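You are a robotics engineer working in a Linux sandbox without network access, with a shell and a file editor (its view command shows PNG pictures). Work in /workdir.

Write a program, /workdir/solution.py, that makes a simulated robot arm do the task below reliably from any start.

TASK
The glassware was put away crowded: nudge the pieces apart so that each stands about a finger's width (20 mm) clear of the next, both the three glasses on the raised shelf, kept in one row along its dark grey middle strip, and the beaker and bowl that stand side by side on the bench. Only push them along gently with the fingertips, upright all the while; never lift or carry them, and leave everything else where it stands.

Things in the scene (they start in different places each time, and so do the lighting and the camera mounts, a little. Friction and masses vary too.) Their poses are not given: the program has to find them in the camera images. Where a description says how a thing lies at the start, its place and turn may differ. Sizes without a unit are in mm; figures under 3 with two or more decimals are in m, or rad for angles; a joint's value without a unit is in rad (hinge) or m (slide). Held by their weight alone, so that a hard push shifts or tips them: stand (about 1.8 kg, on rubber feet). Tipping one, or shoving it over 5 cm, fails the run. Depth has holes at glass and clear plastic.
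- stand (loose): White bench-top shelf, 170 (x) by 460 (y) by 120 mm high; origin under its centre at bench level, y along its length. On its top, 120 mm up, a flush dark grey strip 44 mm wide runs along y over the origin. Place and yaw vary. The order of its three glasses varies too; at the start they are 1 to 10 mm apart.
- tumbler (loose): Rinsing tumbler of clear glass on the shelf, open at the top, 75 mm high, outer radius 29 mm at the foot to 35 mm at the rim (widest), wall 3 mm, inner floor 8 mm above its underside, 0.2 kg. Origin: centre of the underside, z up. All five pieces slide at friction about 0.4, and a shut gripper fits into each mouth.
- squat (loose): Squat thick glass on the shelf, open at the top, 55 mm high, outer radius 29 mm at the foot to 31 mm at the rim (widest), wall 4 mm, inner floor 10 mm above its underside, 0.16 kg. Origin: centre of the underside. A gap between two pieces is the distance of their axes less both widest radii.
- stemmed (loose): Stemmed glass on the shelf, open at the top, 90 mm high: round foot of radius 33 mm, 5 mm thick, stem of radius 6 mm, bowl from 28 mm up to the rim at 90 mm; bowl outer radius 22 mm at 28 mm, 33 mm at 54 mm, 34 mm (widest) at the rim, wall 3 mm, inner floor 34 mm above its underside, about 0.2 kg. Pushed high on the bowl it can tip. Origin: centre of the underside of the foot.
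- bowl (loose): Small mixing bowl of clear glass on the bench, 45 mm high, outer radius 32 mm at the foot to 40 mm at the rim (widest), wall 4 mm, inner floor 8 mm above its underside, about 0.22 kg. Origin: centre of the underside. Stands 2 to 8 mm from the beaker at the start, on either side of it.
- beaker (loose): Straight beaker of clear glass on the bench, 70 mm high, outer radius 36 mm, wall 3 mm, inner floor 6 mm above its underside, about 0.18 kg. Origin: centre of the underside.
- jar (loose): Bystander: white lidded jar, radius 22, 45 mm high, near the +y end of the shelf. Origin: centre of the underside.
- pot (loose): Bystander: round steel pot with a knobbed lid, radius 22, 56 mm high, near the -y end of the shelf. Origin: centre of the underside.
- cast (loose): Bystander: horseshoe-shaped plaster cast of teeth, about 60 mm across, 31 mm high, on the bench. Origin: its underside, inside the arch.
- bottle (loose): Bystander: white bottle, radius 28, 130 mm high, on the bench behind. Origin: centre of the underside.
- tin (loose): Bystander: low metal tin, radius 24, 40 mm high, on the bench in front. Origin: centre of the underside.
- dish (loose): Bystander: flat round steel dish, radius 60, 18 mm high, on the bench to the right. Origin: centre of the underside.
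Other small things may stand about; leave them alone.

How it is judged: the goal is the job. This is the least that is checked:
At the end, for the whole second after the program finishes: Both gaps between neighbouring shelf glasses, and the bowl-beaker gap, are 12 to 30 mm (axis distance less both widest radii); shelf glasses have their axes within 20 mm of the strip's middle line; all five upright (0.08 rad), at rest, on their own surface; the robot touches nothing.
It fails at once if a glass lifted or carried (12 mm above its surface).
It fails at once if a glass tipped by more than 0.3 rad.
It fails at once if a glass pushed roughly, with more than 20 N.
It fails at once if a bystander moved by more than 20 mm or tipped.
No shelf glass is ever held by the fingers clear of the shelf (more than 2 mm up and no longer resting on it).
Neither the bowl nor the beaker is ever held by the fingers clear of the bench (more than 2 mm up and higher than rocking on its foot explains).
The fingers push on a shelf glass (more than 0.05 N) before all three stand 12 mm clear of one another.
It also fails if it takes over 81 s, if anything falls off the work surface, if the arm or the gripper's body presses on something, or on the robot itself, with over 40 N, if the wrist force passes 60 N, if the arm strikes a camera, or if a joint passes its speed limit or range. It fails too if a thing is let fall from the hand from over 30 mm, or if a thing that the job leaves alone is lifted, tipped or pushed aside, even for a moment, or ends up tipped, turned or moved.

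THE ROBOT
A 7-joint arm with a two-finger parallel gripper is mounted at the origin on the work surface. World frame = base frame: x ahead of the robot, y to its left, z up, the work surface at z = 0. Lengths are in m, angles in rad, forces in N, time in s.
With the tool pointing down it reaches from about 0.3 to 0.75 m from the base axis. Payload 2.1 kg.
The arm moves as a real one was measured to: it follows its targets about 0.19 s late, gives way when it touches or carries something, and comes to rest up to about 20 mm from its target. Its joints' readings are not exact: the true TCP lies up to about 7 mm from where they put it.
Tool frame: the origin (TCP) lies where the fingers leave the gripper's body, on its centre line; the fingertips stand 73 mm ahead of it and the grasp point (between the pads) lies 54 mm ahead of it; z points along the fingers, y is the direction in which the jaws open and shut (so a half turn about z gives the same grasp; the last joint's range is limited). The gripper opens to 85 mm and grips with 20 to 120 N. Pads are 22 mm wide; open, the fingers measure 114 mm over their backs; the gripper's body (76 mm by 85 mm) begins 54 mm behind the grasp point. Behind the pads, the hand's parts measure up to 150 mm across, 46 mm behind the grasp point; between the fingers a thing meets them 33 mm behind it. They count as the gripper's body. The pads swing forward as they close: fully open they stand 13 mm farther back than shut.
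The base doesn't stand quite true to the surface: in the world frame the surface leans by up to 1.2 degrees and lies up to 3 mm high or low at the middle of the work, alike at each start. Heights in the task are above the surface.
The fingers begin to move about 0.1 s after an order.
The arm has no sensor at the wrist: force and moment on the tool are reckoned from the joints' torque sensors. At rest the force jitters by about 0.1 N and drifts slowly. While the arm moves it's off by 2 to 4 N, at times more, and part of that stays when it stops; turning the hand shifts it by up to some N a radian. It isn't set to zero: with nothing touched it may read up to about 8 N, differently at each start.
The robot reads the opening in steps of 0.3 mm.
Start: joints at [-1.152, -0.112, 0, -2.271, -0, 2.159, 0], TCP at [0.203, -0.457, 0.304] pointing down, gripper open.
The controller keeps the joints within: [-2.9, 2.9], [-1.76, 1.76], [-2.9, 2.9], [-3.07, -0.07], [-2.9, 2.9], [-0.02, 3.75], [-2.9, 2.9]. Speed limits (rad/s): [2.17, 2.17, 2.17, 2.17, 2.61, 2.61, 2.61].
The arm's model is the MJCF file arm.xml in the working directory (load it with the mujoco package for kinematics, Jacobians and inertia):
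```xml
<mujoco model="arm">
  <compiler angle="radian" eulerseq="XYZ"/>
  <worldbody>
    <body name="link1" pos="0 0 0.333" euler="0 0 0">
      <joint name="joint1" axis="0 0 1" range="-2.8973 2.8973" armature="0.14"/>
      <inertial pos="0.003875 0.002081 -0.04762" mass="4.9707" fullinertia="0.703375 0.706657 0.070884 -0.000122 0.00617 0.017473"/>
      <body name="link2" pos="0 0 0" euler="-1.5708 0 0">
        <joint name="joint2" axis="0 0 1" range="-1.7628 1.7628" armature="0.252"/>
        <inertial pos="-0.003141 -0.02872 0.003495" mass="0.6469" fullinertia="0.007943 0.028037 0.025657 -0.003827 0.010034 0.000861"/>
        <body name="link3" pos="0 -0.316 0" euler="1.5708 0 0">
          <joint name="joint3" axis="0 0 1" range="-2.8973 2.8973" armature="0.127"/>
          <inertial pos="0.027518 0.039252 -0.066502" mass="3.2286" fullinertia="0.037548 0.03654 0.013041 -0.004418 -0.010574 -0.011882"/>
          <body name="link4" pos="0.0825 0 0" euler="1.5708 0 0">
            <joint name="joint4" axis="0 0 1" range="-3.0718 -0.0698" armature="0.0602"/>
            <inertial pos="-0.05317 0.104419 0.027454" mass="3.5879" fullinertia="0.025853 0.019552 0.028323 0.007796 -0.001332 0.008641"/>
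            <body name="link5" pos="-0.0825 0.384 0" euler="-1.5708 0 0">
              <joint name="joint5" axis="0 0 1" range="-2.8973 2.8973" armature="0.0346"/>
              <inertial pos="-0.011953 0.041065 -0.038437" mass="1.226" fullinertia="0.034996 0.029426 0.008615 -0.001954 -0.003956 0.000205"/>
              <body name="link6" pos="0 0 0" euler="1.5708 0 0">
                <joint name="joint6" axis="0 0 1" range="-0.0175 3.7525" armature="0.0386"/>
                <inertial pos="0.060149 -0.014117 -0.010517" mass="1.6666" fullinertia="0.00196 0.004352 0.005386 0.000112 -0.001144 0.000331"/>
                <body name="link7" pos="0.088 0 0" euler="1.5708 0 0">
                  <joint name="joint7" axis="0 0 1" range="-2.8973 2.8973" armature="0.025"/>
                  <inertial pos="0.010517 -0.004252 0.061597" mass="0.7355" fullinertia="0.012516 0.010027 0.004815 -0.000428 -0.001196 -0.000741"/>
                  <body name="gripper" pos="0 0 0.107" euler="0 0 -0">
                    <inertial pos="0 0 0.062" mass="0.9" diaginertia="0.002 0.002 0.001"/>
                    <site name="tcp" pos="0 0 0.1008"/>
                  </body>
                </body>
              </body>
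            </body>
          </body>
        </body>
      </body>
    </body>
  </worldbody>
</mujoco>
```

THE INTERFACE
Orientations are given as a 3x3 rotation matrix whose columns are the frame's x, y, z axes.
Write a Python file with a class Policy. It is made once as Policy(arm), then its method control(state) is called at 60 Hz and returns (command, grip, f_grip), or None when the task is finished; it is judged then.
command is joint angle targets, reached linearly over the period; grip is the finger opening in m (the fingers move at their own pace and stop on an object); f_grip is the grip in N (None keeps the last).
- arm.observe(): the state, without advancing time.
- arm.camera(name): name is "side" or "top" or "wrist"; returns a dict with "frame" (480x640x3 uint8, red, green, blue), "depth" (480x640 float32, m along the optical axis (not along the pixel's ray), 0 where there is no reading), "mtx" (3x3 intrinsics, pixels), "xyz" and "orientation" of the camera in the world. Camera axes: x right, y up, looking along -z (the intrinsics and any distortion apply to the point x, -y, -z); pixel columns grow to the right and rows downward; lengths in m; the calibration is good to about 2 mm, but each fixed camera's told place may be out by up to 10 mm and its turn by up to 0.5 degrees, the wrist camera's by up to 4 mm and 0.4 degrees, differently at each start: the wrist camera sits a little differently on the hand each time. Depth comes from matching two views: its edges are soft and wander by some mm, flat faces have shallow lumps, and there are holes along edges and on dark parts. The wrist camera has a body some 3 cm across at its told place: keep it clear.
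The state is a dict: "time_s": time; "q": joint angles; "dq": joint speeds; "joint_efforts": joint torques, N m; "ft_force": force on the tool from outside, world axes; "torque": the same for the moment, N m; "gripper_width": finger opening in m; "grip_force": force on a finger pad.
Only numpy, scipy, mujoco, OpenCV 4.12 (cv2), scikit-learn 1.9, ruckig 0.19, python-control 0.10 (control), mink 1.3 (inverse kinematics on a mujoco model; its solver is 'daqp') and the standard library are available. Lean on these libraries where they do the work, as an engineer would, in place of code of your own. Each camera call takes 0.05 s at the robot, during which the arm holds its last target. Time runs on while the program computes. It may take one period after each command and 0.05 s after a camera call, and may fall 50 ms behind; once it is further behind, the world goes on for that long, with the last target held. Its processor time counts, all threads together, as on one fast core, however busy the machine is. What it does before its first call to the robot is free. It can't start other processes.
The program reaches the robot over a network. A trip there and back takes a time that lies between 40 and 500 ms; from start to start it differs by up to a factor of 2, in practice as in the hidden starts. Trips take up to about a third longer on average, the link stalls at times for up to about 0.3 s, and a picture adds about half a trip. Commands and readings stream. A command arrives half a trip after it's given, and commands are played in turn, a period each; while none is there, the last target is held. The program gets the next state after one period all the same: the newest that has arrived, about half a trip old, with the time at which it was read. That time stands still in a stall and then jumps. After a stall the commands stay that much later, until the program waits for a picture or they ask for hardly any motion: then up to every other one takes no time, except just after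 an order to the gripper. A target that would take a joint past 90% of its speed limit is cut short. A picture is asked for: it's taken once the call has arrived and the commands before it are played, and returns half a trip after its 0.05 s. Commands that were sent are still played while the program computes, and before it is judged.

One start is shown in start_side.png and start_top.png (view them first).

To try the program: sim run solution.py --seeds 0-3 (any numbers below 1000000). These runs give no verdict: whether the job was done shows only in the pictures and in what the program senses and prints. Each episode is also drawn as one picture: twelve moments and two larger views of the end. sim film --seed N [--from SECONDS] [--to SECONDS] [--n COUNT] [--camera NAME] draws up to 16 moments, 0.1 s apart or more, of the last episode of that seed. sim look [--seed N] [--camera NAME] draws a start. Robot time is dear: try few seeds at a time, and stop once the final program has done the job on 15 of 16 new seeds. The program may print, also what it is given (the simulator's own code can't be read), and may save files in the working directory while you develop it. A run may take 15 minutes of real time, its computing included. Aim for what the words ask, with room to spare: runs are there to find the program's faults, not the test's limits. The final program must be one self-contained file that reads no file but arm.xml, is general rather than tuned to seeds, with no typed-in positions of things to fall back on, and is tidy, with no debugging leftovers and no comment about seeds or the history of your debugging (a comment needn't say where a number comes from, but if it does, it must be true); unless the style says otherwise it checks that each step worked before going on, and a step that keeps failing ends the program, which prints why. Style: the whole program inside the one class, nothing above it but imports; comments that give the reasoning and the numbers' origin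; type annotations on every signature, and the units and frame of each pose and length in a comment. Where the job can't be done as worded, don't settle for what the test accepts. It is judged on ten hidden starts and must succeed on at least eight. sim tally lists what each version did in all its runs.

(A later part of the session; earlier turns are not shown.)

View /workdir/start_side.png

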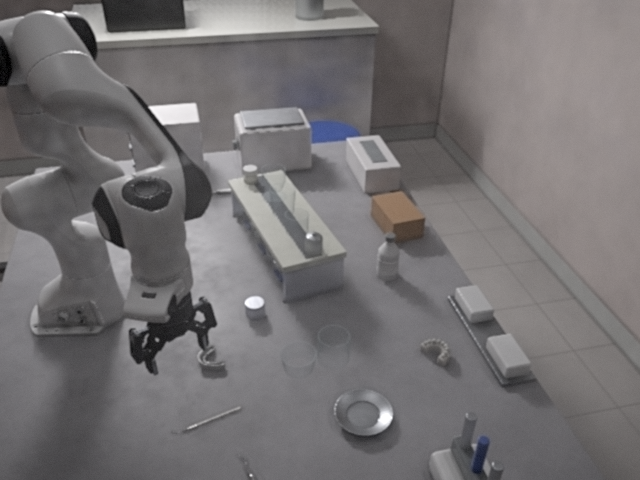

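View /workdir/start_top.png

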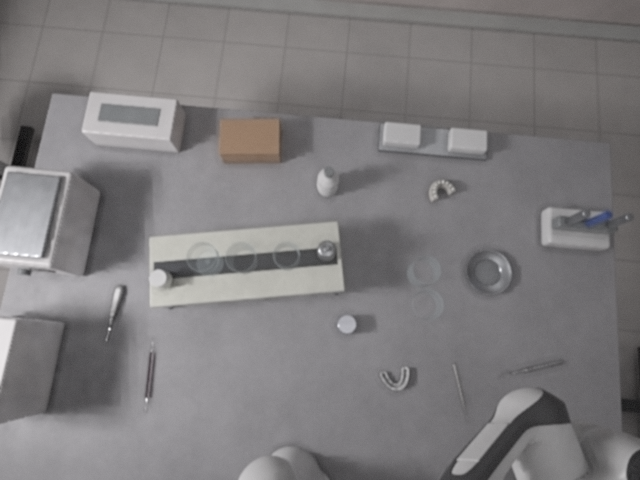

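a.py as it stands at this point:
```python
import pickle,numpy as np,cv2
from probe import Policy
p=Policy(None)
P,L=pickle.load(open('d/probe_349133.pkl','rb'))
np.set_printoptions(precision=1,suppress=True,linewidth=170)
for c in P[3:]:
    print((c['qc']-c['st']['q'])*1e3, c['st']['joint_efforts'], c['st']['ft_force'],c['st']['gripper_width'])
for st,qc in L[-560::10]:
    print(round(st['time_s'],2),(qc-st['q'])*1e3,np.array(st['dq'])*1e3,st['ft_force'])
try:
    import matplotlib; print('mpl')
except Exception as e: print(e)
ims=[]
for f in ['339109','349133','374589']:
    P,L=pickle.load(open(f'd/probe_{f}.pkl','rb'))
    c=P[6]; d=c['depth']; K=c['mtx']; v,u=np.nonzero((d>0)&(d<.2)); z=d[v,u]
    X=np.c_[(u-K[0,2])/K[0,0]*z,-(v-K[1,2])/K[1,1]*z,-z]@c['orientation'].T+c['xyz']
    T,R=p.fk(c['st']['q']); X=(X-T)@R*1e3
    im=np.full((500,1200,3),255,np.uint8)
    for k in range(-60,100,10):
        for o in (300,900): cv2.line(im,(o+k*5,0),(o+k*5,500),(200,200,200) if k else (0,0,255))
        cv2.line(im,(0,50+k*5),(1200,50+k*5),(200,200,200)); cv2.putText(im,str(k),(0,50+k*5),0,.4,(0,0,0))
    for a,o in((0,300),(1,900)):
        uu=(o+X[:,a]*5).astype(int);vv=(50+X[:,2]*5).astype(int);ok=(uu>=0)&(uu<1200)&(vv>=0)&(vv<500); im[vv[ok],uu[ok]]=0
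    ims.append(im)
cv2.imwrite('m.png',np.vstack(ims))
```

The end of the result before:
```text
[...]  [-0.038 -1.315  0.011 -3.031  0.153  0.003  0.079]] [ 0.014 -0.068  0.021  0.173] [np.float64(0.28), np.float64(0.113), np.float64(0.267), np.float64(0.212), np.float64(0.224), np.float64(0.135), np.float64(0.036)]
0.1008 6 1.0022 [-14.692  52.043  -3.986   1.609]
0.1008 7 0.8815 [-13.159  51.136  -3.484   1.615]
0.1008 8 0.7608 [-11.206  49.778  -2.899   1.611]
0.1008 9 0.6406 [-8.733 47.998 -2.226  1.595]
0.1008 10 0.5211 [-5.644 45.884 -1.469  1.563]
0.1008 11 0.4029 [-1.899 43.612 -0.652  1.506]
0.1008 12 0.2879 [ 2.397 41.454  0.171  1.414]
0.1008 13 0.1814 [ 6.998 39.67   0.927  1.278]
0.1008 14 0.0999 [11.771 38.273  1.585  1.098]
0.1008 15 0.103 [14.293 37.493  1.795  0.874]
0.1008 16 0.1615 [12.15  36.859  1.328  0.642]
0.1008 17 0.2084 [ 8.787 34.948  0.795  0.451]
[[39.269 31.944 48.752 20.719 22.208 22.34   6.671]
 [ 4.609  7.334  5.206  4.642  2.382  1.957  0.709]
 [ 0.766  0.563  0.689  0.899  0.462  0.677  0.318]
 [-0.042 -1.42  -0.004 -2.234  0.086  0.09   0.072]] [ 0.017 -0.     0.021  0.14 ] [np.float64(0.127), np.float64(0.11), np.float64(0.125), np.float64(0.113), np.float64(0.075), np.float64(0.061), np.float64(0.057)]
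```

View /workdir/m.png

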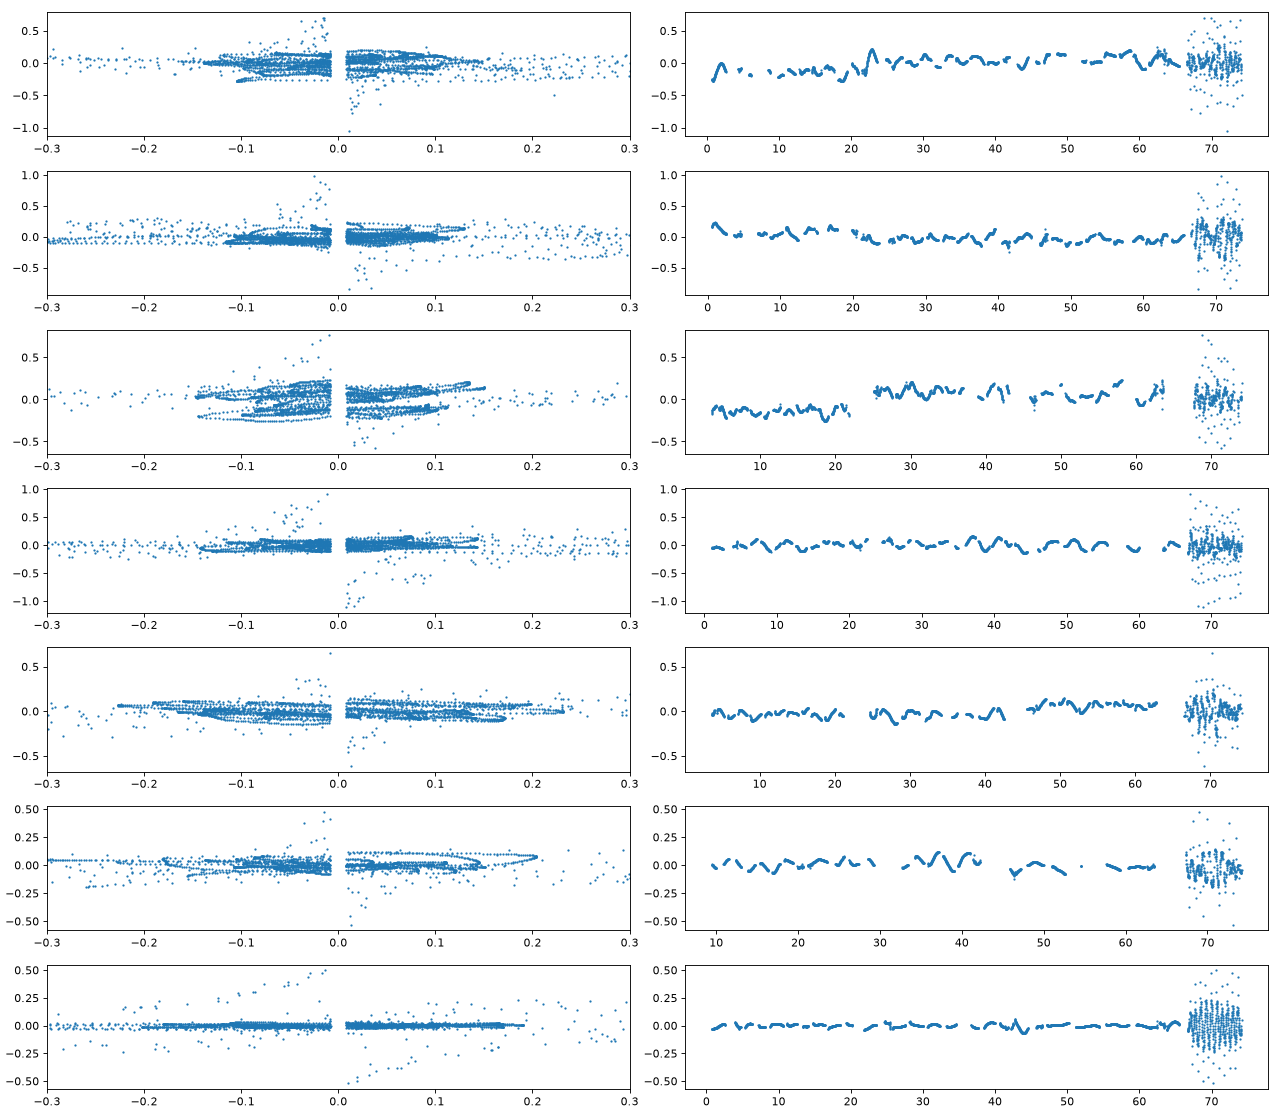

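```bash
cd /workdir; cat > id2.py <<'E'
import pickle,numpy as np,mujoco
from scipy.signal import savgol_filter as sg
np.set_printoptions(precision=3,suppress=True,linewidth=170)
m=mujoco.MjModel.from_xml_path('arm.xml');d=mujoco.MjData(m)
mv=lambda A,x:np.einsum('nij,nj->ni',A,x)[...,None]; dg=lambda x:x[:,:,None]*np.eye(7)
for f in ['d/id.pkl']:
  P,L=pickle.load(open(f,'rb'))
  t=np.array([l[0]['time_s'] for l in L]);q=np.array([l[0]['q'] for l in L]);qc=np.array([l[1] for l in L])
  v=sg(q,5,2,1,1/60,axis=0);a=sg(q,7,3,2,1/60,axis=0)
  good=np.convolve(np.abs(np.diff(t,prepend=0)-1/60)>.005,np.ones(41),'same')==0
  Js=[];Ma=[];G=[]
  for i in range(len(t)):
    d.qpos[:]=q[i];d.qvel[:]=0;mujoco.mj_forward(m,d);g=d.qfrc_bias.copy();J=np.zeros((6,7));mujoco.mj_jacBody(m,d,J[:3],J[3:],8);Js.append(J)
    r=np.zeros(7);mujoco.mj_mulM(m,d,r,a[i]);Ma.append(r);G.append(g)
  Js=np.array(Js);Ma=np.array(Ma);G=np.array(G);A1=np.einsum('nki,nkj->nij',Js[:,:3],Js[:,:3]);A2=np.einsum('nki,nkj->nij',Js[:,3:],Js[:,3:])
  ok=(np.abs(v)>.008)&good[:,None]&(np.roll(v,3,0)*v>1e-5)&(np.roll(v,-3,0)*v>1e-5)
  for free in (0,1):
   for dl in (14,14.25,14.5,14.75,15):
    n=np.arange(len(t));e=np.array([np.interp(n-dl,n,qc[:,j]) for j in range(7)]).T-q
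    X=[-dg(v),-dg(np.sign(v)),-dg(np.ones_like(v)),-Js[:,:3].transpose(0,2,1)]+([dg(e),mv(A2,e),-mv(A1,v),-mv(A2,v),-Ma[...,None],-dg(np.sign(v)*np.abs(G))[:,:,[1,3]],-dg(G)[:,:,[1,3]]] if free else [])
    X=np.concatenate(X,2);y=-(400*mv(A1,e)+15*mv(A2,e)-37*mv(A1,v)-2*mv(A2,v))[...,0]+Ma-e*[40,30,50,25,35,25,10]
    x=np.linalg.lstsq(X[ok],y[ok],rcond=None)[0]; r=(X@x-y); print(dl,r[ok].std().round(4))
    if dl==14.5: print(x[:21].reshape(3,7),x[21:],np.array([r[ok[:,j],j].std() for j in range(7)]))
E
python id2.py
```

```text
14 0.1719
14.25 0.1169
14.5 0.085
[[ 4.045  6.65   5.1    5.254  3.021  1.875  0.855]
 [ 0.771  1.019  0.638  0.908  0.711  0.773  0.44 ]
 [-0.2   -0.919 -0.148  0.134  0.095 -0.021  0.1  ]] [-0.521  0.273  1.982] [0.066 0.165 0.055 0.078 0.069 0.049 0.027]
14.75 0.1011
15 0.1505
14 0.0838
14.25 0.073
14.5 0.0694
[[ 3.762  6.17   4.755  4.822  2.308  1.819  0.83 ]
 [ 0.75   0.517  0.622  0.586  0.563  0.735  0.421]
 [-0.195 -0.294 -0.144  0.309  0.078 -0.208  0.096]] [-0.518  0.27   4.11  -2.191 -3.766 -2.737 -2.526 -8.857 -1.194 -0.391 -0.66   0.317 -0.094 -0.001  0.015  0.013 -0.02  -0.051] [0.065 0.122 0.05  0.068 0.061 0.045 0.023]
14.75 0.0743
15 0.0861
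```

```bash
cd /workdir; cat > solution.py <<'E'
import itertools
from collections.abc import Generator, Iterator

import cv2
import mujoco
import numpy as np
from scipy.spatial.transform import Rotation


class Policy:
    """Spaces the glassware by putting the shut fingertips into a mouth and pushing on the wall.

    The gaps are too narrow for a finger, and a piece pushed from inside trails behind the
    finger instead of slipping off it. Glass leaves sharp holes in the depth pictures, so the
    pieces are found by fitting their known shapes to those holes.

    Units are m, rad, s and N. Positions are in the world (base) frame unless marked otherwise.
    A "plane" is (a, b, c) with z = a x + b y + c. "places" maps a piece's name to the world xy
    of the centre of its foot. A "line" is (world xy of a point, unit xy direction). "yaw" is
    the heading of the tool's x axis about world z, the tool pointing straight down.
    """

    # From the task, piece frame, m: heights, outer radii at those heights, wall, inner floor.
    SHAPES = {
        "tumbler": ((0, .075), (.029, .035), .003, .008),
        "squat": ((0, .055), (.029, .031), .004, .010),
        "stemmed": ((0, .005, .0051, .0279, .028, .054, .090),
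                    (.033, .033, .006, .006, .022, .033, .034), .003, .034),
        "bowl": ((0, .045), (.032, .040), .004, .008),
        "beaker": ((0, .070), (.036, .036), .003, .006),
    }
    ON_SHELF = ("tumbler", "squat", "stemmed")
    ON_BENCH = ("bowl", "beaker")
    SHELF_SIZE = (.170, .460, .120)  # m, shelf frame, from the task
    STRIP_WIDTH = .044               # m, from the task
    GAP = .020                       # m, the finger's width asked for
    GAP_TOLERANCE = .004             # m, half of the 8 mm allowed on the tighter side
    ROW_TOLERANCE = .008             # m off the strip's middle; 20 mm are allowed
    TIME_LIMIT = 81.0                # s, from the task

    # The shut hand, tool frame, m.
    TIP = .073             # TCP to fingertips, from the task
    PAD = (.011, .007)     # half size of the two pads in x (task) and y (wrist depth picture)
    PAD_ROOT = .035        # z of the pads' rear end: as far behind the grasp point as TIP is ahead
    # Wrist depth pictures show the knuckles widening 38 mm behind the tips. A dip of 32 mm
    # keeps them above the rim and pushes the stemmed glass 58 mm up, where it slides rather
    # than tips for friction below 33 / 58 = 0.57.
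    DIP = .032
    HOVER = .022           # fingertips above a group's tallest rim while crossing over it

    # The arm acts as a spring on each joint plus one on the flange, with dry friction in the
    # joints. These values reproduce a recorded free-space motion to about 0.1 N m.
    JOINT_K = np.array([40., 30., 50., 25., 35., 25., 10.])         # N m / rad
    JOINT_D = np.array([4.0, 6.6, 5.1, 5.2, 3.0, 1.9, .86])         # N m s / rad
    FLANGE_K = np.array([400., 400., 400., 15., 15., 15.])          # N / m, N m / rad
    FLANGE_D = np.array([37., 37., 37., 2., 2., 2.])                # N s / m, N m s / rad
    FRICTION = np.array([.77, 1.02, .64, .91, .71, .77, .44])       # N m
    JOINT_BIAS = np.array([-.20, -.92, -.15, .13, .10, -.02, .10])  # N m
    FLANGE_BIAS = np.array([-.52, .27, 1.98])                       # N, world axes
    PERIOD = 1 / 60                                                 # s

    def __init__(self, arm: object) -> None:
        cv2.setNumThreads(1)  # processor time is charged for all threads together
        self.arm = arm
        self.model = mujoco.MjModel.from_xml_path("arm.xml")
        self.data = mujoco.MjData(self.model)
        self.flange = self.model.body("gripper").id
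        self.state = arm.observe()
        self.q = np.array(self.state["q"])  # rad, where the joints are meant to be now
        self.command = self.q.copy()        # rad, the target that puts them there
        self.lag = 0.0                      # s, from giving a command to reading its effect
        self.camera_error = None            # m, tool frame: told less true wrist camera place
        self.steps = self.job()

    def control(self, state: dict) -> tuple[np.ndarray, float, float] | None:
        self.state = state
        try:
            next(self.steps)
        except StopIteration:
            return None
        except RuntimeError as reason:
            print(f"Stopped: {reason}")
            return None
        return self.command, 0.0, 20.0  # the fingers stay shut, with the least grip

    # ---------------------------------------------------------------- the job

    def job(self) -> Iterator[None]:
        """Find everything from above, then space the bench pair and the shelf row."""
        bench, pair, shelf, row, line, solids = self.overview()
        yield from self.space_group(pair, bench, None, solids)
        # The hand goes over to the shelf with its tips 60 mm above the tallest glass there.
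        here, turn = self.pose(self.q)
        here[2] = max(here[2], self.height(shelf, line[0]) + self.tallest(row) + .06 + self.TIP)
        yield from self.move(here, np.arctan2(turn[1, 0], turn[0, 0]))
        yield from self.space_group(row, shelf, line, solids)

    def space_group(self, places: dict, plane: np.ndarray, line: tuple | None,
                    solids: np.ndarray) -> Iterator[None]:
        """Measure and push until the group is spaced, ending with the hand well above it.

        line is the strip's middle (None on the bench); solids are world points of other things.
        """
        label = "bench pair" if line is None else "shelf row"
        for attempt in range(5):  # one round of pushes as a rule, and up to three to correct it
            seen, plane, line = yield from self.survey(places, plane, line)
            if attempt == 0:
                # The cameras disagree by a cm or two; the glasses, seen by both, tie them.
                shift = np.mean([seen[n] - places[n] for n in places], axis=0)
                solids = solids + np.r_[shift, 0]
            places = seen
            gaps = self.gaps(places)
            off_line = 0.0 if line is None else np.abs(self.along_across(places, line)[1]).max()
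            summary = f"{label}: gaps {np.round(gaps * 1000, 1)} mm"
            if line is not None:
                summary += f", at most {off_line * 1000:.1f} mm off the strip's middle"
            if (np.abs(gaps - self.GAP).max() <= self.GAP_TOLERANCE
                    and off_line <= self.ROW_TOLERANCE):
                print(f"Done, {summary}")
                return
            if attempt == 4:
                raise RuntimeError(f"four rounds of pushes did not space the {summary}")
            shifts = (self.plan_pair(places, plane, solids) if line is None
                      else self.plan_row(places, plane, line, solids))
            for name, shift in shifts.items():
                # A push and the survey after it take about 10 s; 2 s more cover link stalls.
                if self.state["time_s"] > self.TIME_LIMIT - 12:
                    raise RuntimeError(f"no time for another push; last measured {summary}")
                moved = yield from self.nudge(name, shift, places, plane, solids)
                places[name] = places[name] + moved
                if np.linalg.norm(moved - shift) > .005:
                    break  # the other pushes counted on this one, so plan afresh

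    def survey(self, places: dict, plane: np.ndarray,
               line: tuple | None) -> Generator[None, None, tuple]:
        """Measure a whole group in one wrist picture, so that the arm's errors cancel in the gaps.

        Returns the new places, plane and line.
        """
        feet = np.array(list(places.values()))
        centre, span = (feet[0] + feet[-1]) / 2, feet[-1] - feet[0]
        # The picture's long side (tool y) lies along the group.
        yaw = self.yaws(np.array([span[1], -span[0]]), centre)[0]
        # The camera sits 82 mm behind the TCP (tool -x) and 70 mm above it, and sees past the
        # fingers from -5 to 26 degrees off the vertical. With the TCP 35 mm beyond the group
        # and 210 mm above the rims, that window is centred on it and 330 mm long.
        xy = centre + .035 * np.array([np.cos(yaw), np.sin(yaw)])
        yield from self.move(np.r_[xy, self.height(plane, xy) + self.tallest(places) + .21], yaw)
        for _ in range(3):
            picture, places, plane = yield from self.look(places, plane, tuple(places))
            if line is None:
                return places, plane, None
            strip = self.find_strip(picture, plane, line)
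            if strip is not None:
                return places, plane, strip
        raise RuntimeError("the shelf's dark strip was not found in three wrist pictures")

    def nudge(self, name: str, shift: np.ndarray, places: dict, plane: np.ndarray,
              solids: np.ndarray) -> Generator[None, None, np.ndarray]:
        """Push one piece by shift (world xy, m); returns how far it was then seen to have moved."""
        way = shift / np.linalg.norm(shift)
        yaw = self.push_yaw(name, places[name], shift, plane, solids)[0]
        above = self.tallest(places) + self.HOVER + self.TIP  # TCP over the surface
        start = places[name]
        yield from self.move(np.r_[start, self.height(plane, start) + above], yaw)
        # Looking again from here takes the joints' reading errors out of the aim.
        _, places, plane = yield from self.look(places, plane, (name,))
        start = places[name]
        high = self.height(plane, start) + above
        low = self.height(plane, start) + self.push_height(name) + self.TIP
        # From the axis, the pads' leading corners cross this slack before they meet the wall.
        heights, radii, wall, _ = self.SHAPES[name]
        inner = np.interp(self.push_height(name), heights, radii) - wall
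        slack = np.sqrt(inner ** 2 - self.PAD[1] ** 2) - self.PAD[0]
        end = start + shift + slack * way

        if np.linalg.norm(self.pose(self.q)[0][:2] - start) > .005:  # half the least side room
            yield from self.move(np.r_[start, high], yaw)
        free = yield from self.move(np.r_[start, low], yaw, speed=.055, guarded=True)
        yield from self.settle()
        if free and np.linalg.norm(self.pose(self.q)[0] - np.r_[start, low]) < .005:
            # 0.75 N is the sliding friction of a piece: 0.4 times about 0.19 kg.
            free = yield from self.move(np.r_[end, low], yaw, speed=.02, load=.75 * way,
                                        guarded=True)
            if not free:
                print(f"The {name} resisted the push; backing off")
                yield from self.settle()
            # Leave the wall before rising, or the rubber pads would drag it up.
            yield from self.move(np.r_[self.pose(self.q)[0][:2] - .7 * slack * way, low], yaw)
        else:
            print(f"The fingers did not get into the {name} freely; backing off")
        yield from self.move(np.r_[self.pose(self.q)[0][:2], high], yaw, speed=.08)
        _, places, _ = yield from self.look({**places, name: start + shift * free}, plane, (name,))
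        return places[name] - start

    # ---------------------------------------------------------------- planning

    def plan_pair(self, places: dict, plane: np.ndarray, solids: np.ndarray) -> dict:
        """Choose the bench piece with more room to move; returns {name: world xy shift, m}."""
        options = []
        for name, other in itertools.permutations(places):
            away = places[name] - places[other]
            shift = away / np.linalg.norm(away) * (self.GAP - self.gaps(places)[0])
            room = min(self.piece_room(name, places[name] + shift, plane, solids),
                       self.push_yaw(name, places[name], shift, plane, solids)[1])
            options.append((room, name, shift))
        room, name, shift = max(options)
        if room < .003:  # about one pixel of the top camera
            raise RuntimeError("neither bench piece can be pushed without touching something else")
        return {name: shift}

    def plan_row(self, places: dict, plane: np.ndarray, line: tuple, solids: np.ndarray) -> dict:
        """Slide an evenly spaced row along the strip to where it takes the least pushing.

        Returns {name: world xy shift, m}, in the order in which to push.
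        """
        names = list(places)
        along, across = self.along_across(places, line)
        radii = np.array([self.radius(n) for n in names])
        pattern = np.r_[0, np.cumsum(radii[:-1] + radii[1:] + self.GAP)]
        solids = solids[(np.linalg.norm(solids[:, :2] - line[0], axis=1) < self.SHELF_SIZE[1])
                        & (np.abs(solids[:, 2] - self.height(plane, solids[:, :2]) - .05) < .04)]
        best_cost, goals = np.inf, None
        for first in np.mean(along - pattern) + np.arange(-.05, .05, .001):
            ideal = first + pattern
            # Two neighbours left within 1.4 mm of their marks are within GAP_TOLERANCE.
            stays = (np.abs(ideal - along) < .0014) & (np.abs(across) < self.ROW_TOLERANCE - .001)
            trial = {n: line[0] + u * line[1] for n, u, s in zip(names, ideal, stays) if not s}
            # Cost in m of pushing. A push costs 20 mm for its time, the tippy stemmed glass
            # counts double, and errors in the gaps or ending within a finger's width of a
            # bystander count fivefold, so that saving travel is not worth them.
            cost = 5 * np.abs(self.gaps({**places, **trial}) - self.GAP).sum()
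            for name, goal in trial.items():
                room = self.piece_room(name, goal, plane, solids)
                cost += .02 + np.linalg.norm(goal - places[name]) * (2 if name == "stemmed" else 1)
                cost += 5 * max(0, self.GAP - room) if room > .003 else np.inf
            if cost < best_cost:
                best_cost, goals = cost, trial
        if goals is None:
            raise RuntimeError("the spaced row does not fit between the things on the shelf")

        # Take the order in which a moving glass closes in least on the others.
        orders = []
        for order in itertools.permutations(goals):
            now, squeeze = dict(places), 0.0
            for name in order:
                before = np.minimum(self.gaps(now), self.GAP / 2)
                for now[name] in np.linspace(places[name], goals[name], 8):
                    squeeze = max(squeeze, (before - self.gaps(now)).max())
            orders.append((squeeze, order))
        return {name: goals[name] - places[name] for name in min(orders)[1]}

    def piece_room(self, name: str, xy: np.ndarray, plane: np.ndarray, solids: np.ndarray) -> float:
        """Distance (m) from a piece standing at xy to the nearest other thing on its surface."""
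        up = solids[:, 2] - self.height(plane, solids[:, :2])
        near = solids[(up > .012) & (up < .10), :2]  # above the surface's lumps, up to the rims
        return np.linalg.norm(near - xy, axis=1).min(initial=1.0) - self.radius(name)

    def push_yaw(self, name: str, xy: np.ndarray, shift: np.ndarray, plane: np.ndarray,
                 solids: np.ndarray) -> tuple[float, float]:
        """The yaw for pushing a piece from xy by shift, and the hand's least clearance (m) then.

        Pushes go along tool x, where the hand is flat and no knuckle overhangs the rim.
        """
        # Boxes round the hand, m: centre in tool x, half sizes in x and y, underside above the
        # tips. Knuckles (wrist depth picture), links and body (task), camera (its told place).
        boxes = ((0, .020, .050, .038), (0, .040, .075, .058), (-.082, .020, .020, .120))
        tips = self.height(plane, xy) + self.push_height(name)
        near = solids[np.linalg.norm(solids[:, :2] - xy, axis=1) < .25]
        end = xy + shift * (1 + .022 / np.linalg.norm(shift))  # 22 mm: the most slack in a mouth
        options = []
        for yaw in self.yaws(shift, xy):
            axes = np.array([[np.cos(yaw), -np.sin(yaw)], [np.sin(yaw), np.cos(yaw)]])
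            room = .04  # more clearance than this is no reason to prefer a yaw
            for at, (x, half_x, half_y, under) in itertools.product((xy, end), boxes):
                beside = np.abs((near[:, :2] - at) @ axes - (x, 0)) - (half_x, half_y)
                outside = np.maximum(np.c_[beside, tips + under - near[:, 2]], 0)
                room = np.linalg.norm(outside, axis=1).min(initial=room)
            options.append((yaw, room))
        return options[int(np.argmax([room for _, room in options]))]

    def yaws(self, way: np.ndarray, xy: np.ndarray) -> list[float]:
        """The yaws that lay tool x along +-way with the hand over xy, the nearest first."""
        bearing = np.arctan2(xy[1], xy[0])
        yaws = np.arctan2(way[1], way[0]) + np.pi * np.arange(-2, 3)
        # Pointing down, joint 7 stands at bearing - yaw; 2.5 rad keeps it 0.4 from its stops.
        yaws = yaws[np.abs(bearing - yaws) < 2.5]
        return list(yaws[np.argsort(np.abs(bearing - yaws - self.q[6]))])

    def radius(self, name: str) -> float:
        """A piece's widest radius, m."""
        return max(self.SHAPES[name][1])

    def tallest(self, places: dict) -> float:
        """The highest rim of a group above its surface, m."""
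        return max(self.SHAPES[name][0][-1] for name in places)

    def push_height(self, name: str) -> float:
        """Fingertips above the surface while pushing, m: 15 mm or more off the inner floor."""
        heights, _, _, floor = self.SHAPES[name]
        return max(heights[-1] - self.DIP, floor + .015)

    def gaps(self, places: dict) -> np.ndarray:
        """The gaps (m) between neighbours; places is kept in the row's order."""
        return np.array([np.linalg.norm(places[a] - places[b]) - self.radius(a) - self.radius(b)
                         for a, b in itertools.pairwise(places)])

    @staticmethod
    def along_across(places: dict, line: tuple) -> tuple[np.ndarray, np.ndarray]:
        """The pieces' coordinates (m) along a line and across it."""
        offsets = np.array(list(places.values())) - line[0]
        return offsets @ line[1], offsets @ (line[1][1], -line[1][0])

    @staticmethod
    def height(plane: np.ndarray, xy: np.ndarray) -> np.ndarray:
        """World z (m) of a plane at world xy."""
        return xy @ plane[:2] + plane[2]

    # ---------------------------------------------------------------- seeing

    def take(self, camera: str) -> dict:
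        """Take a picture and add its "rays" (world axes, per m of depth) and world "points"."""
        asked = self.arm.observe()["time_s"]
        picture = dict(self.arm.camera(camera))
        self.state = self.arm.observe()
        # A picture takes one and a half trips, about as long as a command takes to show in
        # the readings; the shortest so far is the one least affected by a stall.
        took = self.state["time_s"] - asked
        self.lag = min(self.lag or took, took)
        if camera == "wrist" and self.camera_error is not None:
            picture["xyz"] = picture["xyz"] - self.pose(self.state["q"])[1] @ self.camera_error
        rows, columns = np.indices(picture["depth"].shape, dtype=np.float32)
        to_world = picture["orientation"] @ np.diag([1, -1, -1]) @ np.linalg.inv(picture["mtx"])
        picture["rays"] = cv2.transform(cv2.merge([columns, rows, np.ones_like(rows)]), to_world)
        picture["points"] = picture["xyz"] + picture["rays"] * picture["depth"][..., None]
        return picture

    def overview(self) -> tuple:
        """From the top camera: bench plane, bench places, shelf plane, shelf places, the
        shelf's middle line, and world points of everything that stands on the bench."""
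        for _ in range(4):
            picture = self.take("top")
            points, valid = picture["points"], picture["depth"] > 0
            in_reach = valid & (np.linalg.norm(points[..., :2], axis=2) < .9)
            bench = self.fit_plane(points[in_reach][::20], np.zeros(3))
            up = points[..., 2] - self.height(bench, points[..., :2])
            found = self.find_shelf(points, in_reach & (np.abs(up - self.SHELF_SIZE[2]) < .012))
            if found is None:
                continue
            line, top = found
            shelf = self.fit_plane(points[top], bench + (0, 0, self.SHELF_SIZE[2]))
            row = self.find_group(picture, shelf, self.ON_SHELF)
            pair = self.find_group(picture, bench, self.ON_BENCH)
            if row and pair:
                # 8 mm clears the lumps in the depth; above 250 mm there is only the arm itself.
                return bench, pair, shelf, row, line, points[in_reach & (up > .008) & (up < .25)]
        raise RuntimeError("the shelf and the five pieces were not all found in four top pictures")

    def find_shelf(self, points: np.ndarray, level: np.ndarray) -> tuple | None:
        """Among the pixels at shelf height, the patch of the shelf's size: its line and mask."""
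        level = cv2.morphologyEx(level.astype(np.uint8), cv2.MORPH_OPEN, np.ones((3, 3)))
        _, labels, stats, _ = cv2.connectedComponentsWithStats(level)
        for label in 1 + np.flatnonzero(stats[1:, cv2.CC_STAT_AREA] > 2000):  # it has some 10000
            top = labels == label
            centre, size, degrees = cv2.minAreaRect(points[top][:, :2].astype(np.float32))
            if np.abs(np.sort(size) - self.SHELF_SIZE[:2]).max() < .03:
                heading = np.radians(degrees + (90 if size[0] < size[1] else 0))
                return (np.array(centre), np.array([np.cos(heading), np.sin(heading)])), top
        return None

    def find_group(self, picture: dict, plane: np.ndarray, names: tuple) -> dict | None:
        """Try each order of the pieces on each cluster of depth holes over a surface.

        Returns the places that cover their cluster best, in the row's order.
        """
        holes = self.holes(picture)
        up = picture["points"][..., 2] - self.height(plane, picture["points"][..., :2])
        # Holes along solid edges lie beside points well off the surface; holes at glass do not.
        solid = ((np.abs(up) > .03) & (picture["depth"] > 0)).astype(np.uint8)
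        holes &= 1 - cv2.dilate(solid, np.ones((7, 7)))
        # 31 pixels are about 75 mm, enough to join the pieces of one group.
        count, labels = cv2.connectedComponents(cv2.dilate(holes, np.ones((31, 31))))
        areas = np.bincount(labels[holes > 0], minlength=count)
        best_overlap, best = .6, None
        for label in np.flatnonzero(areas > 150):  # a pair seen from straight above has more
            region = labels == label
            hole = holes[region] > 0
            foot, slope = self.sight_lines(picture, picture["rays"][region], plane)
            cloud = foot[hole] + .035 * slope[hole]  # at about half the pieces' height
            middle = cloud.mean(axis=0)
            way = np.linalg.eigh(np.cov(cloud.T))[1][:, 1]
            ends = np.percentile((cloud - middle) @ way, (1, 99)) + (.035, -.035)  # a radius in
            guesses = middle + np.linspace(*ends, len(names))[:, None] * way
            outline = self.outline(picture, holes, region, plane)
            for order in itertools.permutations(names):
                places, _ = self.fit_places(dict(zip(order, guesses)), *outline)
                glass = np.any([self.miss(n, places[n], foot, slope)[0] < 0 for n in order], axis=0)
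                overlap = (glass & hole).sum() / (glass | hole).sum()
                if overlap > best_overlap and self.gaps(places).min() > -.005:
                    best_overlap, best = overlap, places
        return best

    def look(self, places: dict, plane: np.ndarray, needed: tuple) -> Generator[None, None, tuple]:
        """Come to rest and refit a group in a wrist picture; returns picture, places and plane."""
        for _ in range(3):
            yield from self.hold(.2)  # the picture waits for the commands, but the arm trails them
            picture = self.take("wrist")
            self.q = np.array(self.state["q"])
            if self.camera_error is None:
                self.camera_error = self.find_pads(picture)
                picture = self.take("wrist")
            seen, surface, support = self.refit(picture, places, plane)
            # 150 outline points are about a quarter of what a piece shows in a survey.
            if self.camera_error is not None and all(support[name] > 150 for name in needed):
                return picture, seen, surface
        raise RuntimeError(f"three wrist pictures did not show the fingers and {', '.join(needed)}")

    def refit(self, picture: dict, places: dict, plane: np.ndarray) -> tuple:
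        """Places, plane and each piece's count of matching outline points in a wrist picture."""
        points, valid = picture["points"], picture["depth"] > 0
        sample = points[::5, ::5][valid[::5, ::5]]
        centre = np.mean(list(places.values()), axis=0)
        plane = self.fit_plane(sample[np.linalg.norm(sample[:, :2] - centre, axis=1) < .2], plane)
        # Only the hand is over 80 mm above the surface; where it hides glass is no true outline.
        hand = valid & (points[..., 2] > self.height(plane, centre) + .08)
        clear = cv2.dilate(hand.astype(np.uint8), np.ones((17, 17))) == 0
        places, support = self.fit_places(
            places, *self.outline(picture, self.holes(picture), clear, plane))
        return places, plane, support

    def find_pads(self, picture: dict) -> np.ndarray | None:
        """Where the shut pads appear less where they are (tool frame, m): the camera's error."""
        tcp, turn = self.pose(self.state["q"])
        x, y, z = ((picture["points"][picture["depth"] > 0] - tcp) @ turn).T
        # The straight part of the fingers, with room for the camera's 4 mm of error.
        fingers = (np.abs(z - .052) < .008) & (np.abs(y) < .022) & (np.abs(x + .009) < .008)
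        if fingers.sum() < 500 or self.state["gripper_width"] > .002:
            return None
        middle = np.percentile(y[fingers], (3, 97)).mean()
        face = np.median(x[fingers & (np.abs(y - middle) < .004)])
        # The pads' rear ends show as a ledge through the slit between the fingers.
        ledge = ((np.abs(y - middle) < .002) & (np.abs(x - face - self.PAD[0]) < .008)
                 & (np.abs(z - self.PAD_ROOT) < .008))
        if ledge.sum() < 20:
            return None
        return np.array([face + self.PAD[0], middle, np.median(z[ledge]) - self.PAD_ROOT])

    def find_strip(self, picture: dict, plane: np.ndarray, line: tuple) -> tuple | None:
        """The dark strip's middle line, from its two edges, which show through the glasses."""
        step = .0005  # m across the strip, about a pixel
        along, across = np.arange(-.2, .2, .004), np.arange(-.055, .055, step)
        side = np.array([line[1][1], -line[1][0]])
        xy = line[0] + along[:, None, None] * line[1] + across[:, None] * side
        in_camera = (np.dstack([xy, self.height(plane, xy)]) - picture["xyz"]) @ picture["orientation"]
        pixels = (in_camera * (1, -1, -1)) @ picture["mtx"].T
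        grey = cv2.GaussianBlur(picture["frame"].mean(axis=2, dtype=np.float32), (0, 0), 1)
        flat = cv2.remap(grey, (pixels[..., :2] / pixels[..., 2:]).astype(np.float32), None,
                         cv2.INTER_LINEAR, borderValue=np.nan)
        change = np.nan_to_num(np.gradient(flat, axis=1))
        darkens, brightens = change.argmin(axis=1), change.argmax(axis=1)
        cuts = np.flatnonzero(np.abs((brightens - darkens) * step - self.STRIP_WIDTH) < .003)
        if len(cuts) < 25:  # less than 100 mm of strip would not fix its direction
            return None
        middles = (xy[cuts, darkens[cuts]] + xy[cuts, brightens[cuts]]) / 2
        fit = cv2.fitLine(middles.astype(np.float32), cv2.DIST_L1, 0, 1e-5, 1e-4).ravel()
        return fit[2:].astype(float), fit[:2].astype(float)

    def fit_plane(self, points: np.ndarray, guess: np.ndarray) -> np.ndarray:
        """The plane through those world points that lie near a guessed plane."""
        up = points[:, 2] - self.height(guess, points[:, :2])
        near = np.abs(up) < .04  # covers the surface's lean and the cameras' errors together
        if near.sum() < 100:
            raise RuntimeError("the surface under the glassware is not in view")
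        plane = guess + (0, 0, np.median(up[near]))
        for band in (.015, .008, .004):
            on = points[np.abs(points[:, 2] - self.height(plane, points[:, :2])) < band]
            plane = np.linalg.lstsq(np.c_[on[:, :2], np.ones(len(on))], on[:, 2], rcond=None)[0]
        return plane

    @staticmethod
    def holes(picture: dict) -> np.ndarray:
        """Mask of the pixels without depth, less the speckles of a few pixels."""
        empty = (picture["depth"] == 0).astype(np.uint8)
        _, labels, stats, _ = cv2.connectedComponentsWithStats(empty)
        return empty & (stats[:, cv2.CC_STAT_AREA] > 20)[labels]

    def outline(self, picture: dict, holes: np.ndarray, region: np.ndarray,
                plane: np.ndarray) -> tuple[np.ndarray, np.ndarray]:
        """The sight lines between hole pixels and their solid neighbours, within a region."""
        rays, edges = picture["rays"], []
        for a, b in ((np.s_[1:], np.s_[:-1]), (np.s_[:, 1:], np.s_[:, :-1])):
            edge = (holes[a] != holes[b]) & region[a]
            edges.append((rays[a][edge] + rays[b][edge]) / 2)
        return self.sight_lines(picture, np.vstack(edges), plane)

    def sight_lines(self, picture: dict, rays: np.ndarray,
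                    plane: np.ndarray) -> tuple[np.ndarray, np.ndarray]:
        """Rays as (foot, slope): h m above the plane, a ray is over world xy = foot + h slope."""
        normal = np.r_[-plane[:2], 1]  # of unit length to 0.03 % at the surface's lean
        per_height = rays[:, :2] / (rays @ normal)[:, None]
        eye = picture["xyz"]
        return eye[:2] - (eye[2] - self.height(plane, eye[:2])) * per_height, per_height - normal[:2]

    def miss(self, name: str, xy: np.ndarray, foot: np.ndarray,
             slope: np.ndarray) -> tuple[np.ndarray, np.ndarray]:
        """By how much (m) sight lines miss the walls of a piece at xy, and its gradient in xy."""
        heights, radii, wall, floor = self.SHAPES[name]
        # Circles 10 mm apart follow the true outline to about 0.2 mm.
        levels = np.unique(np.r_[heights, floor, np.arange(0, heights[-1], .01)])
        dx = foot[:, :1] - xy[0] + slope[:, :1] * levels
        dy = foot[:, 1:] - xy[1] + slope[:, 1:] * levels
        distance = np.sqrt(dx * dx + dy * dy) + 1e-9
        outside = distance - np.interp(levels, heights, radii)
        each, level, sign = np.arange(len(foot)), outside.argmin(axis=1), -1
        miss = outside[each, level]
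        if name != "stemmed":
            # A line that goes in at the mouth and out through the floor does get a depth;
            # under the stemmed glass's bowl, its foot blocks that view.
            tightest = outside.argmax(axis=1)
            inside = -outside[each, tightest] - wall
            level, sign = np.where(inside > miss, tightest, level), np.where(inside > miss, 1, -1)
            miss = np.maximum(miss, inside)
        scale = sign / distance[each, level]
        return miss, np.c_[dx[each, level] * scale, dy[each, level] * scale]

    def fit_places(self, places: dict, foot: np.ndarray, slope: np.ndarray) -> tuple[dict, dict]:
        """Move the pieces until their walls graze the outline's sight lines.

        Returns the places and, for each piece, how many lines graze it within 1.5 mm.
        """
        places = dict(places)
        # Reweighted Gauss-Newton. The weights narrow from the cameras' disagreement (20 mm)
        # to a pixel or two, so that stray holes end up with no say.
        for width in np.r_[np.geomspace(.02, .0015, 14), .0015, .0015]:
            some = np.s_[::1 if width <= .0015 else 1 + len(foot) // 600]  # few suffice at first
            fits = [self.miss(name, xy, foot[some], slope[some]) for name, xy in places.items()]
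            owner = np.argmin([miss for miss, _ in fits], axis=0)
            support = {}
            for index, (name, (miss, gradient)) in enumerate(zip(list(places), fits)):
                weighted = gradient.T * (owner == index) / (1 + (miss / width) ** 2) ** 2
                # The damping, worth two lines, leaves a piece that is out of view where it was.
                places[name] = places[name] - np.linalg.solve(weighted @ gradient + 2 * np.eye(2),
                                                              weighted @ miss)
                support[name] = int(np.sum((owner == index) & (np.abs(miss) < .0015)))
        return places, support

    # ---------------------------------------------------------------- moving

    def pose(self, q: np.ndarray) -> tuple[np.ndarray, np.ndarray]:
        """The TCP's world position (m) and orientation at joint angles q; sets the model to q."""
        self.data.qpos[:] = q
        mujoco.mj_fwdPosition(self.model, self.data)
        return self.data.site_xpos[0].copy(), self.data.site_xmat[0].reshape(3, 3).copy()

    def reach(self, position: np.ndarray, turn: np.ndarray, q: np.ndarray) -> np.ndarray:
        """Joint angles near q for a world TCP pose. Joint 3 is left alone: the elbow stays up."""
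        q, used, jacobian = q.copy(), [0, 1, 3, 4, 5, 6], np.zeros((6, 7))
        for _ in range(3):  # Newton steps; the poses asked for are only a period's travel apart
            here, now = self.pose(q)
            spin = turn @ now.T
            error = np.r_[position - here, (spin - spin.T)[(2, 0, 1), (1, 2, 0)] / 2]
            mujoco.mj_jacSite(self.model, self.data, jacobian[:3], jacobian[3:], 0)
            q[used] += np.linalg.solve(jacobian[:, used], error)
        low, high = self.model.jnt_range.T
        if np.abs(error).max() > .001 or np.any((q < low + .05) | (q > high - .05)):
            raise RuntimeError(f"the arm cannot reach {np.round(position, 3)}")
        return q

    def drive(self, velocity: np.ndarray, acceleration: np.ndarray, load: np.ndarray) -> None:
        """Set the command so far ahead of self.q that the arm's springs give the torque needed.

        velocity and acceleration are the joints'; load is the world xy force (N) to exert.
        Cancelling friction in advance works where feedback over the slow link would hunt.
        """
        self.pose(self.q)
        jacobian, inertial = np.zeros((6, 7)), np.zeros(7)
        mujoco.mj_jacBody(self.model, self.data, jacobian[:3], jacobian[3:], self.flange)
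        mujoco.mj_mulM(self.model, self.data, inertial, acceleration)
        force = np.r_[load, 0]
        lever = self.data.site_xpos[0] - (0, 0, self.TIP) - self.data.xpos[self.flange]
        wrench = (np.r_[self.FLANGE_BIAS + force, np.cross(lever, force)]
                  + self.FLANGE_D * (jacobian @ velocity))
        # Friction counts in full from 2 mrad/s, which is about 1 mm/s at the hand.
        torque = (inertial + self.JOINT_D * velocity + self.JOINT_BIAS + jacobian.T @ wrench
                  + self.FRICTION * np.clip(velocity / .002, -1, 1))
        stiffness = np.diag(self.JOINT_K) + jacobian.T * self.FLANGE_K @ jacobian
        self.command = self.q + np.linalg.solve(stiffness, torque)

    def move(self, goal: np.ndarray, yaw: float, speed: float = .25,
             load: np.ndarray | tuple = (0, 0),
             guarded: bool = False) -> Generator[None, None, bool]:
        """Move the TCP straight to goal (world, m) at a mean speed (m/s), with least jerk.

        A guarded move breaks off and returns False if the hand meets something firm.
        """
        start, turn = self.pose(self.q)
        # The yaw is unwrapped by way of joint 7, so that the hand never turns through its stops.
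        heading = np.arctan2(turn[1, 0], turn[0, 0])
        heading += 2 * np.pi * np.round((self.q[0] - self.q[6] - heading) / (2 * np.pi))
        down = Rotation.from_euler("x", np.pi)
        tilt = ((Rotation.from_euler("z", heading) * down).inv()
                * Rotation.from_matrix(turn)).as_rotvec()
        wrist = abs(np.arctan2(goal[1], goal[0]) - yaw - self.q[6])
        # A mean of 1.05 rad/s peaks at three quarters of joint 7's speed limit; the root keeps
        # the peak acceleration, 5.8 distance / time^2, under 1.5 m/s^2.
        distance = np.linalg.norm(goal - start)
        duration = max(.45, distance / speed, 2 * np.sqrt(distance), wrist / 1.05)
        u = np.r_[np.linspace(0, 1, int(duration / self.PERIOD) + 1)[1:], 1]
        shares = (10 * u ** 3 - 15 * u ** 4 + 6 * u ** 5)[:, None]
        turns = (Rotation.from_rotvec((heading + shares * (yaw - heading)) * (0, 0, 1)) * down
                 * Rotation.from_rotvec((1 - shares) * tilt)).as_matrix()
        resting = np.array(self.state["ft_force"])
        ahead = self.q
        for share, turn in zip(shares, turns):
            behind, self.q = self.q, ahead
            ahead = self.reach(start + share * (goal - start), turn, self.q)
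            self.drive((ahead - behind) / (2 * self.PERIOD),
                       (ahead - 2 * self.q + behind) / self.PERIOD ** 2, share * load)
            yield
            # 9 N is twice the force reading's error in motion and under half the 20 N allowed.
            if guarded and np.linalg.norm(self.state["ft_force"] - resting) > 9:
                self.q = np.array(self.state["q"])
                return False
        return True

    def hold(self, seconds: float) -> Iterator[None]:
        """Stand still at self.q."""
        self.drive(np.zeros(7), np.zeros(7), np.zeros(2))
        for _ in range(round(seconds / self.PERIOD)):
            yield

    def settle(self) -> Iterator[None]:
        """Wait until the readings show the end of the last move, and go on from there."""
        yield from self.hold(self.lag + .1)
        for _ in range(30):  # half a second outlasts a stall of the link
            if np.abs(self.state["dq"]).max() < .01:
                break
            yield
        self.q = np.array(self.state["q"])
E
cat > off.py <<'E'
import pickle,numpy as np,time,glob,cv2
from solution import Policy
np.set_printoptions(precision=1,suppress=True,linewidth=170)
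class A:
    def observe(s): return s.c['st']
    def camera(s,n): return s.c
for f in sorted(glob.glob('d/probe*'))+['d/id.pkl']:
    P,L=pickle.load(open(f,'rb')); a=A(); a.c=P[0]; p=Policy(a); t=time.time()
    bench,pair,shelf,row,line,sol=p.overview(); print(f,time.time()-t,bench*1e3,shelf*1e3)
    print(' ',{k:v*1e3 for k,v in {**pair,**row}.items()},p.gaps(pair)*1e3,p.gaps(row)*1e3,p.along_across(row,line)[1]*1e3)
    t=time.time();print('  plan',{k:v*1e3 for k,v in {**p.plan_pair(pair,bench,sol),**p.plan_row(row,shelf,line,sol)}.items()},time.time()-t)
    for c in P[1:]:
        if c['name']!='wrist' or c['st']['gripper_width']>.01: continue
        a.c=c;p.camera_error=None;p.camera_error=p.find_pads(p.take('wrist')); t=time.time();pic=p.take('wrist')
        g,pl=(pair,bench) if c['xyz'][1]<-.1 else (row,shelf)
        s,pl,sup=p.refit(pic,g,pl); st=p.find_strip(pic,pl,line) if g is row else None
        print('   ',p.camera_error*1e3,'pl',pl[:2]*1e3,round(p.height(pl,list(g.values())[0])*1e3,1),'d',*[(s[k]-g[k])*1e3 for k in s],list(sup.values()),'gaps',p.gaps(s)*1e3,st and p.along_across(s,st)[1]*1e3,round(time.time()-t,3))
E
OMP_NUM_THREADS=1 python off.py
```

```text
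d/probe_339109.pkl 0.1437540054321289 [-14.4   9.   -0.8] [-18.1   7.8 121.8]
  {'beaker': array([ 463.1, -337.4]), 'bowl': array([ 484.3, -260. ]), 'tumbler': array([565.5, 196.7]), 'stemmed': array([587. , 266.3]), 'squat': array([614.3, 366.7])} [4.2] [ 3.8 39. ] [-2.   4.   8.9]
  plan {'bowl': array([ 4.2, 15.2]), 'squat': array([-12.9, -16.8]), 'tumbler': array([ -1.7, -16.7])} 0.07167553901672363
    [-0.2  0.6  2.8] pl [-3.4 -9.4] 3.3 d [ 11.2 -10. ] [ 11.5 -10.2] [663, 539] gaps [4.1] None 0.016
    [-0.2  0.8  2.6] pl [-2.9 -8.3] 2.7 d [11.1 -7.8] [11.5 -7.7] [849, 542] gaps [4.4] None 0.014
    [-0.3  0.7  2.8] pl [ -3.9 -10.1] 3.9 d [11.8 -8.8] [12.1 -8.6] [226, 420] gaps [4.5] None 0.013
    [-0.2  0.4  2.5] pl [15.6 -6. ] 126.5 d [14.3 -9.2] [14.8 -9.9] [15.1 -9.9] [215, 247, 220] gaps [ 3.2 39.2] [-0.9  5.4 10.1] 0.023
    [-0.3  0.5  2.6] pl [22.8 -6.4] 126.2 d [12.5 -7. ] [13.1 -7.3] [0. 0.] [200, 238, 0] gaps [ 3.6 43.7] None 0.021
    [-0.2  0.7  2.5] pl [19.7 -2.6] 127.0 d [-55.7 -20.9] [12.9 -5.9] [12.7 -6.4] [48, 145, 135] gaps [54.6 38.6] None 0.021
    [-0.2  0.3  2.6] pl [19.8 -3.1] 126.7 d [-52.4 -20. ] [12.9 -6.7] [12.7 -7.1] [90, 255, 121] gaps [51.1 38.6] None 0.023
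    [-0.2  0.7  2.8] pl [13.1 -7.4] 124.7 d [12.5 -7.3] [ 7.8 -0.6] [0. 0.] [283, 24, 0] gaps [ 9.2 37.8] [-0.9 -1.2 -4.3] 0.021
d/probe_349133.pkl 0.1162409782409668 [-12.2   9.2   2.2] [-14.6  10.3 123.2]
  {'bowl': array([ 476.7, -406.8]), 'beaker': array([ 509.3, -330.8]), 'squat': array([439.4, 108.8]), 'tumbler': array([472. , 210.1]), 'stemmed': array([461.5, 284. ])} [6.6] [40.4  5.6] [-2.8 17.4 -1.9]
  plan {'bowl': array([ -5.3, -12.3]), 'tumbler': array([-19.4, -15.6])} 0.059563398361206055
    [-2.  -0.3  1.7] pl [-5.  -7.7] 2.3 d [ 4.1 -9.2] [ 5.  -9.4] [606, 634] gaps [6.8] None 0.014
    [-2.  -0.3  1.7] pl [-5.3 -6.1] 2.1 d [ 4.3 -7.8] [ 5.3 -7.4] [525, 656] gaps [7.4] None 0.013
    [-2.1 -0.3  1.8] pl [-2.7 -6.9] 2.9 d [0. 0.] [ 5.8 -8.2] [0, 112] gaps [1.8] None 0.011
    [-1.9 -0.3  1.5] pl [ 4.9 -1.7] 124.4 d [ 7.9 -6.4] [ 9.5 -7.2] [10.3 -6.3] [502, 549, 410] gaps [40.1  6.4] [-2.9 18.4 -0.6] 0.027
    [-2.  -0.4  1.6] pl [ 5.1 -0.9] 124.3 d [ 6.4 -4.8] [ 7.6 -5.6] [ 8.6 -4.3] [640, 734, 207] gaps [40.   6.8] [-3.  18.2 -0.4] 0.026
    [-2.1 -0.4  1.4] pl [6.8 1.1] 124.6 d [ 6.2 -3.9] [ 7.4 -4.8] [ 7.8 -4.3] [699, 605, 657] gaps [39.9  6.1] [-2.8 18.4 -0.7] 0.027
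    [-1.9 -0.4  1.6] pl [6.8 0.5] 124.7 d [ 6.1 -4.1] [ 7.1 -5. ] [ 7.8 -3.9] [695, 676, 504] gaps [39.8  6.6] [-2.8 18.2 -0.6] 0.027
    [-2.  -0.3  1.6] pl [ 2.7 -2.9] 123.5 d [ 6.9 -5.6] [ 8.2 -5.7] [0. 0.] [687, 462, 0] gaps [40.7 12.8] [-2.8 18.5 -9.8] 0.025
d/probe_374589.pkl 0.12122154235839844 [-10.4   2.1   7. ] [ -7.6   2.7 126. ]
  {'beaker': array([ 540.7, -233.5]), 'bowl': array([ 475. , -278.2]), 'stemmed': array([491.2, 184.2]), 'tumbler': array([491.6, 255.3]), 'squat': array([482.1, 336.3])} [3.5] [ 2.1 15.6] [  4.3   0.5 -13.8]
  plan {'bowl': array([-13.7,  -9.3]), 'squat': array([15.2, 22.9]), 'tumbler': array([ 0.6, 18.1])} 0.07666397094726562
    [ 0.6 -0.8 -2.8] pl [-3.5 -9.9] 0.9 d [ 5.4 -7.1] [ 5.  -6.3] [328, 493] gaps [3.4] None 0.014
    [ 0.7 -0.9 -2.7] pl [-3.2 -9. ] 1.1 d [ 5.7 -4.7] [ 4.8 -4.1] [170, 617] gaps [3.9] None 0.015
    [ 0.7 -0.7 -2.8] pl [ -4.5 -10.5] 1.7 d [ 4.6 -5.1] [ 4.9 -4.2] [585, 574] gaps [2.7] None 0.015
    [ 0.7 -0.8 -2.8] pl [ 8.8 -4.6] 124.7 d [13.9 -5.4] [15.2 -5.2] [5.7 0.5] [453, 469, 43] gaps [ 2.4 22.7] [  5.9   2.1 -23.7] 0.025
    [ 0.6 -0.7 -2.7] pl [ 9.7 -4.3] 124.5 d [12.  -3.2] [13.4 -2.4] [-0.7 -0.6] [593, 471, 0] gaps [ 3.  20.1] [  5.8   2.2 -27.5] 0.025
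    [ 0.6 -0.6 -2.8] pl [10.3 -1.9] 125.4 d [12.2 -2.4] [13.3 -2.3] [14.4 -1.7] [523, 822, 559] gaps [ 2.3 16. ] [  6.2   2.3 -12.2] 0.029
    [ 0.7 -0.9 -2.7] pl [10.1 -2.6] 125.3 d [12.2 -3.1] [13.2 -2.6] [10.7 -0.3] [474, 782, 110] gaps [ 2.5 18.2] [  6.2   2.2 -16. ] 0.028
    [ 0.7 -0.7 -2.8] pl [ 5.6 -8. ] 123.1 d [12.2 -3.5] [0.4 2.8] [0. 0.] [519, 4, 0] gaps [ 9.1 12.9] [  6.1 -11.2 -27.1] 0.024
d/id.pkl 0.11220479011535645 [-13.6  16.1   0.1] [-12.7  16.8 119.8]
  {'bowl': array([ 589.4, -268. ]), 'beaker': array([ 607.1, -186.6]), 'tumbler': array([559.1, 168.3]), 'stemmed': array([546.1, 238.9]), 'squat': array([527.1, 309.7])} [7.3] [2.8 8.3] [-1.4  1.9 -0.7]
  plan {'bowl': array([ -2.7, -12.4]), 'squat': array([-1.9, 11.5]), 'tumbler': array([  5.2, -16.7])} 0.053211212158203125
    [ 2.3  3.  -0.6] pl [-4.  -9.6] 0.3 d [-12.5  -9. ] [2.9 1.4] [88, 36] gaps [21.6] None 0.013
    [ 2.5  3.4 -0.5] pl [ 8.3 -0.5] 124.7 d [ 15.9 -21.6] [-15.2  -3.8] [-45.7 -21.7] [516, 14, 58] gaps [29.8  7.5] [ 1.7 26.2 63.6] 0.024
    [ 2.5  3.3 -0.6] pl [ 4.8 -9. ] 122.2 d [ 14.5 -21.1] [38.3 -3.2] [0. 0.] [530, 150, 0] gaps [20.2 28.6] [  2.3 -26.9  13.6] 0.027
    [ 2.4  3.1 -0.6] pl [ 6.1 -8.2] 121.7 d [ 15.9 -23.7] [-0.8  0.4] [0. 0.] [525, 20, 0] gaps [30.2  7.7] [ 2.1 11.6 14.9] 0.026
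```

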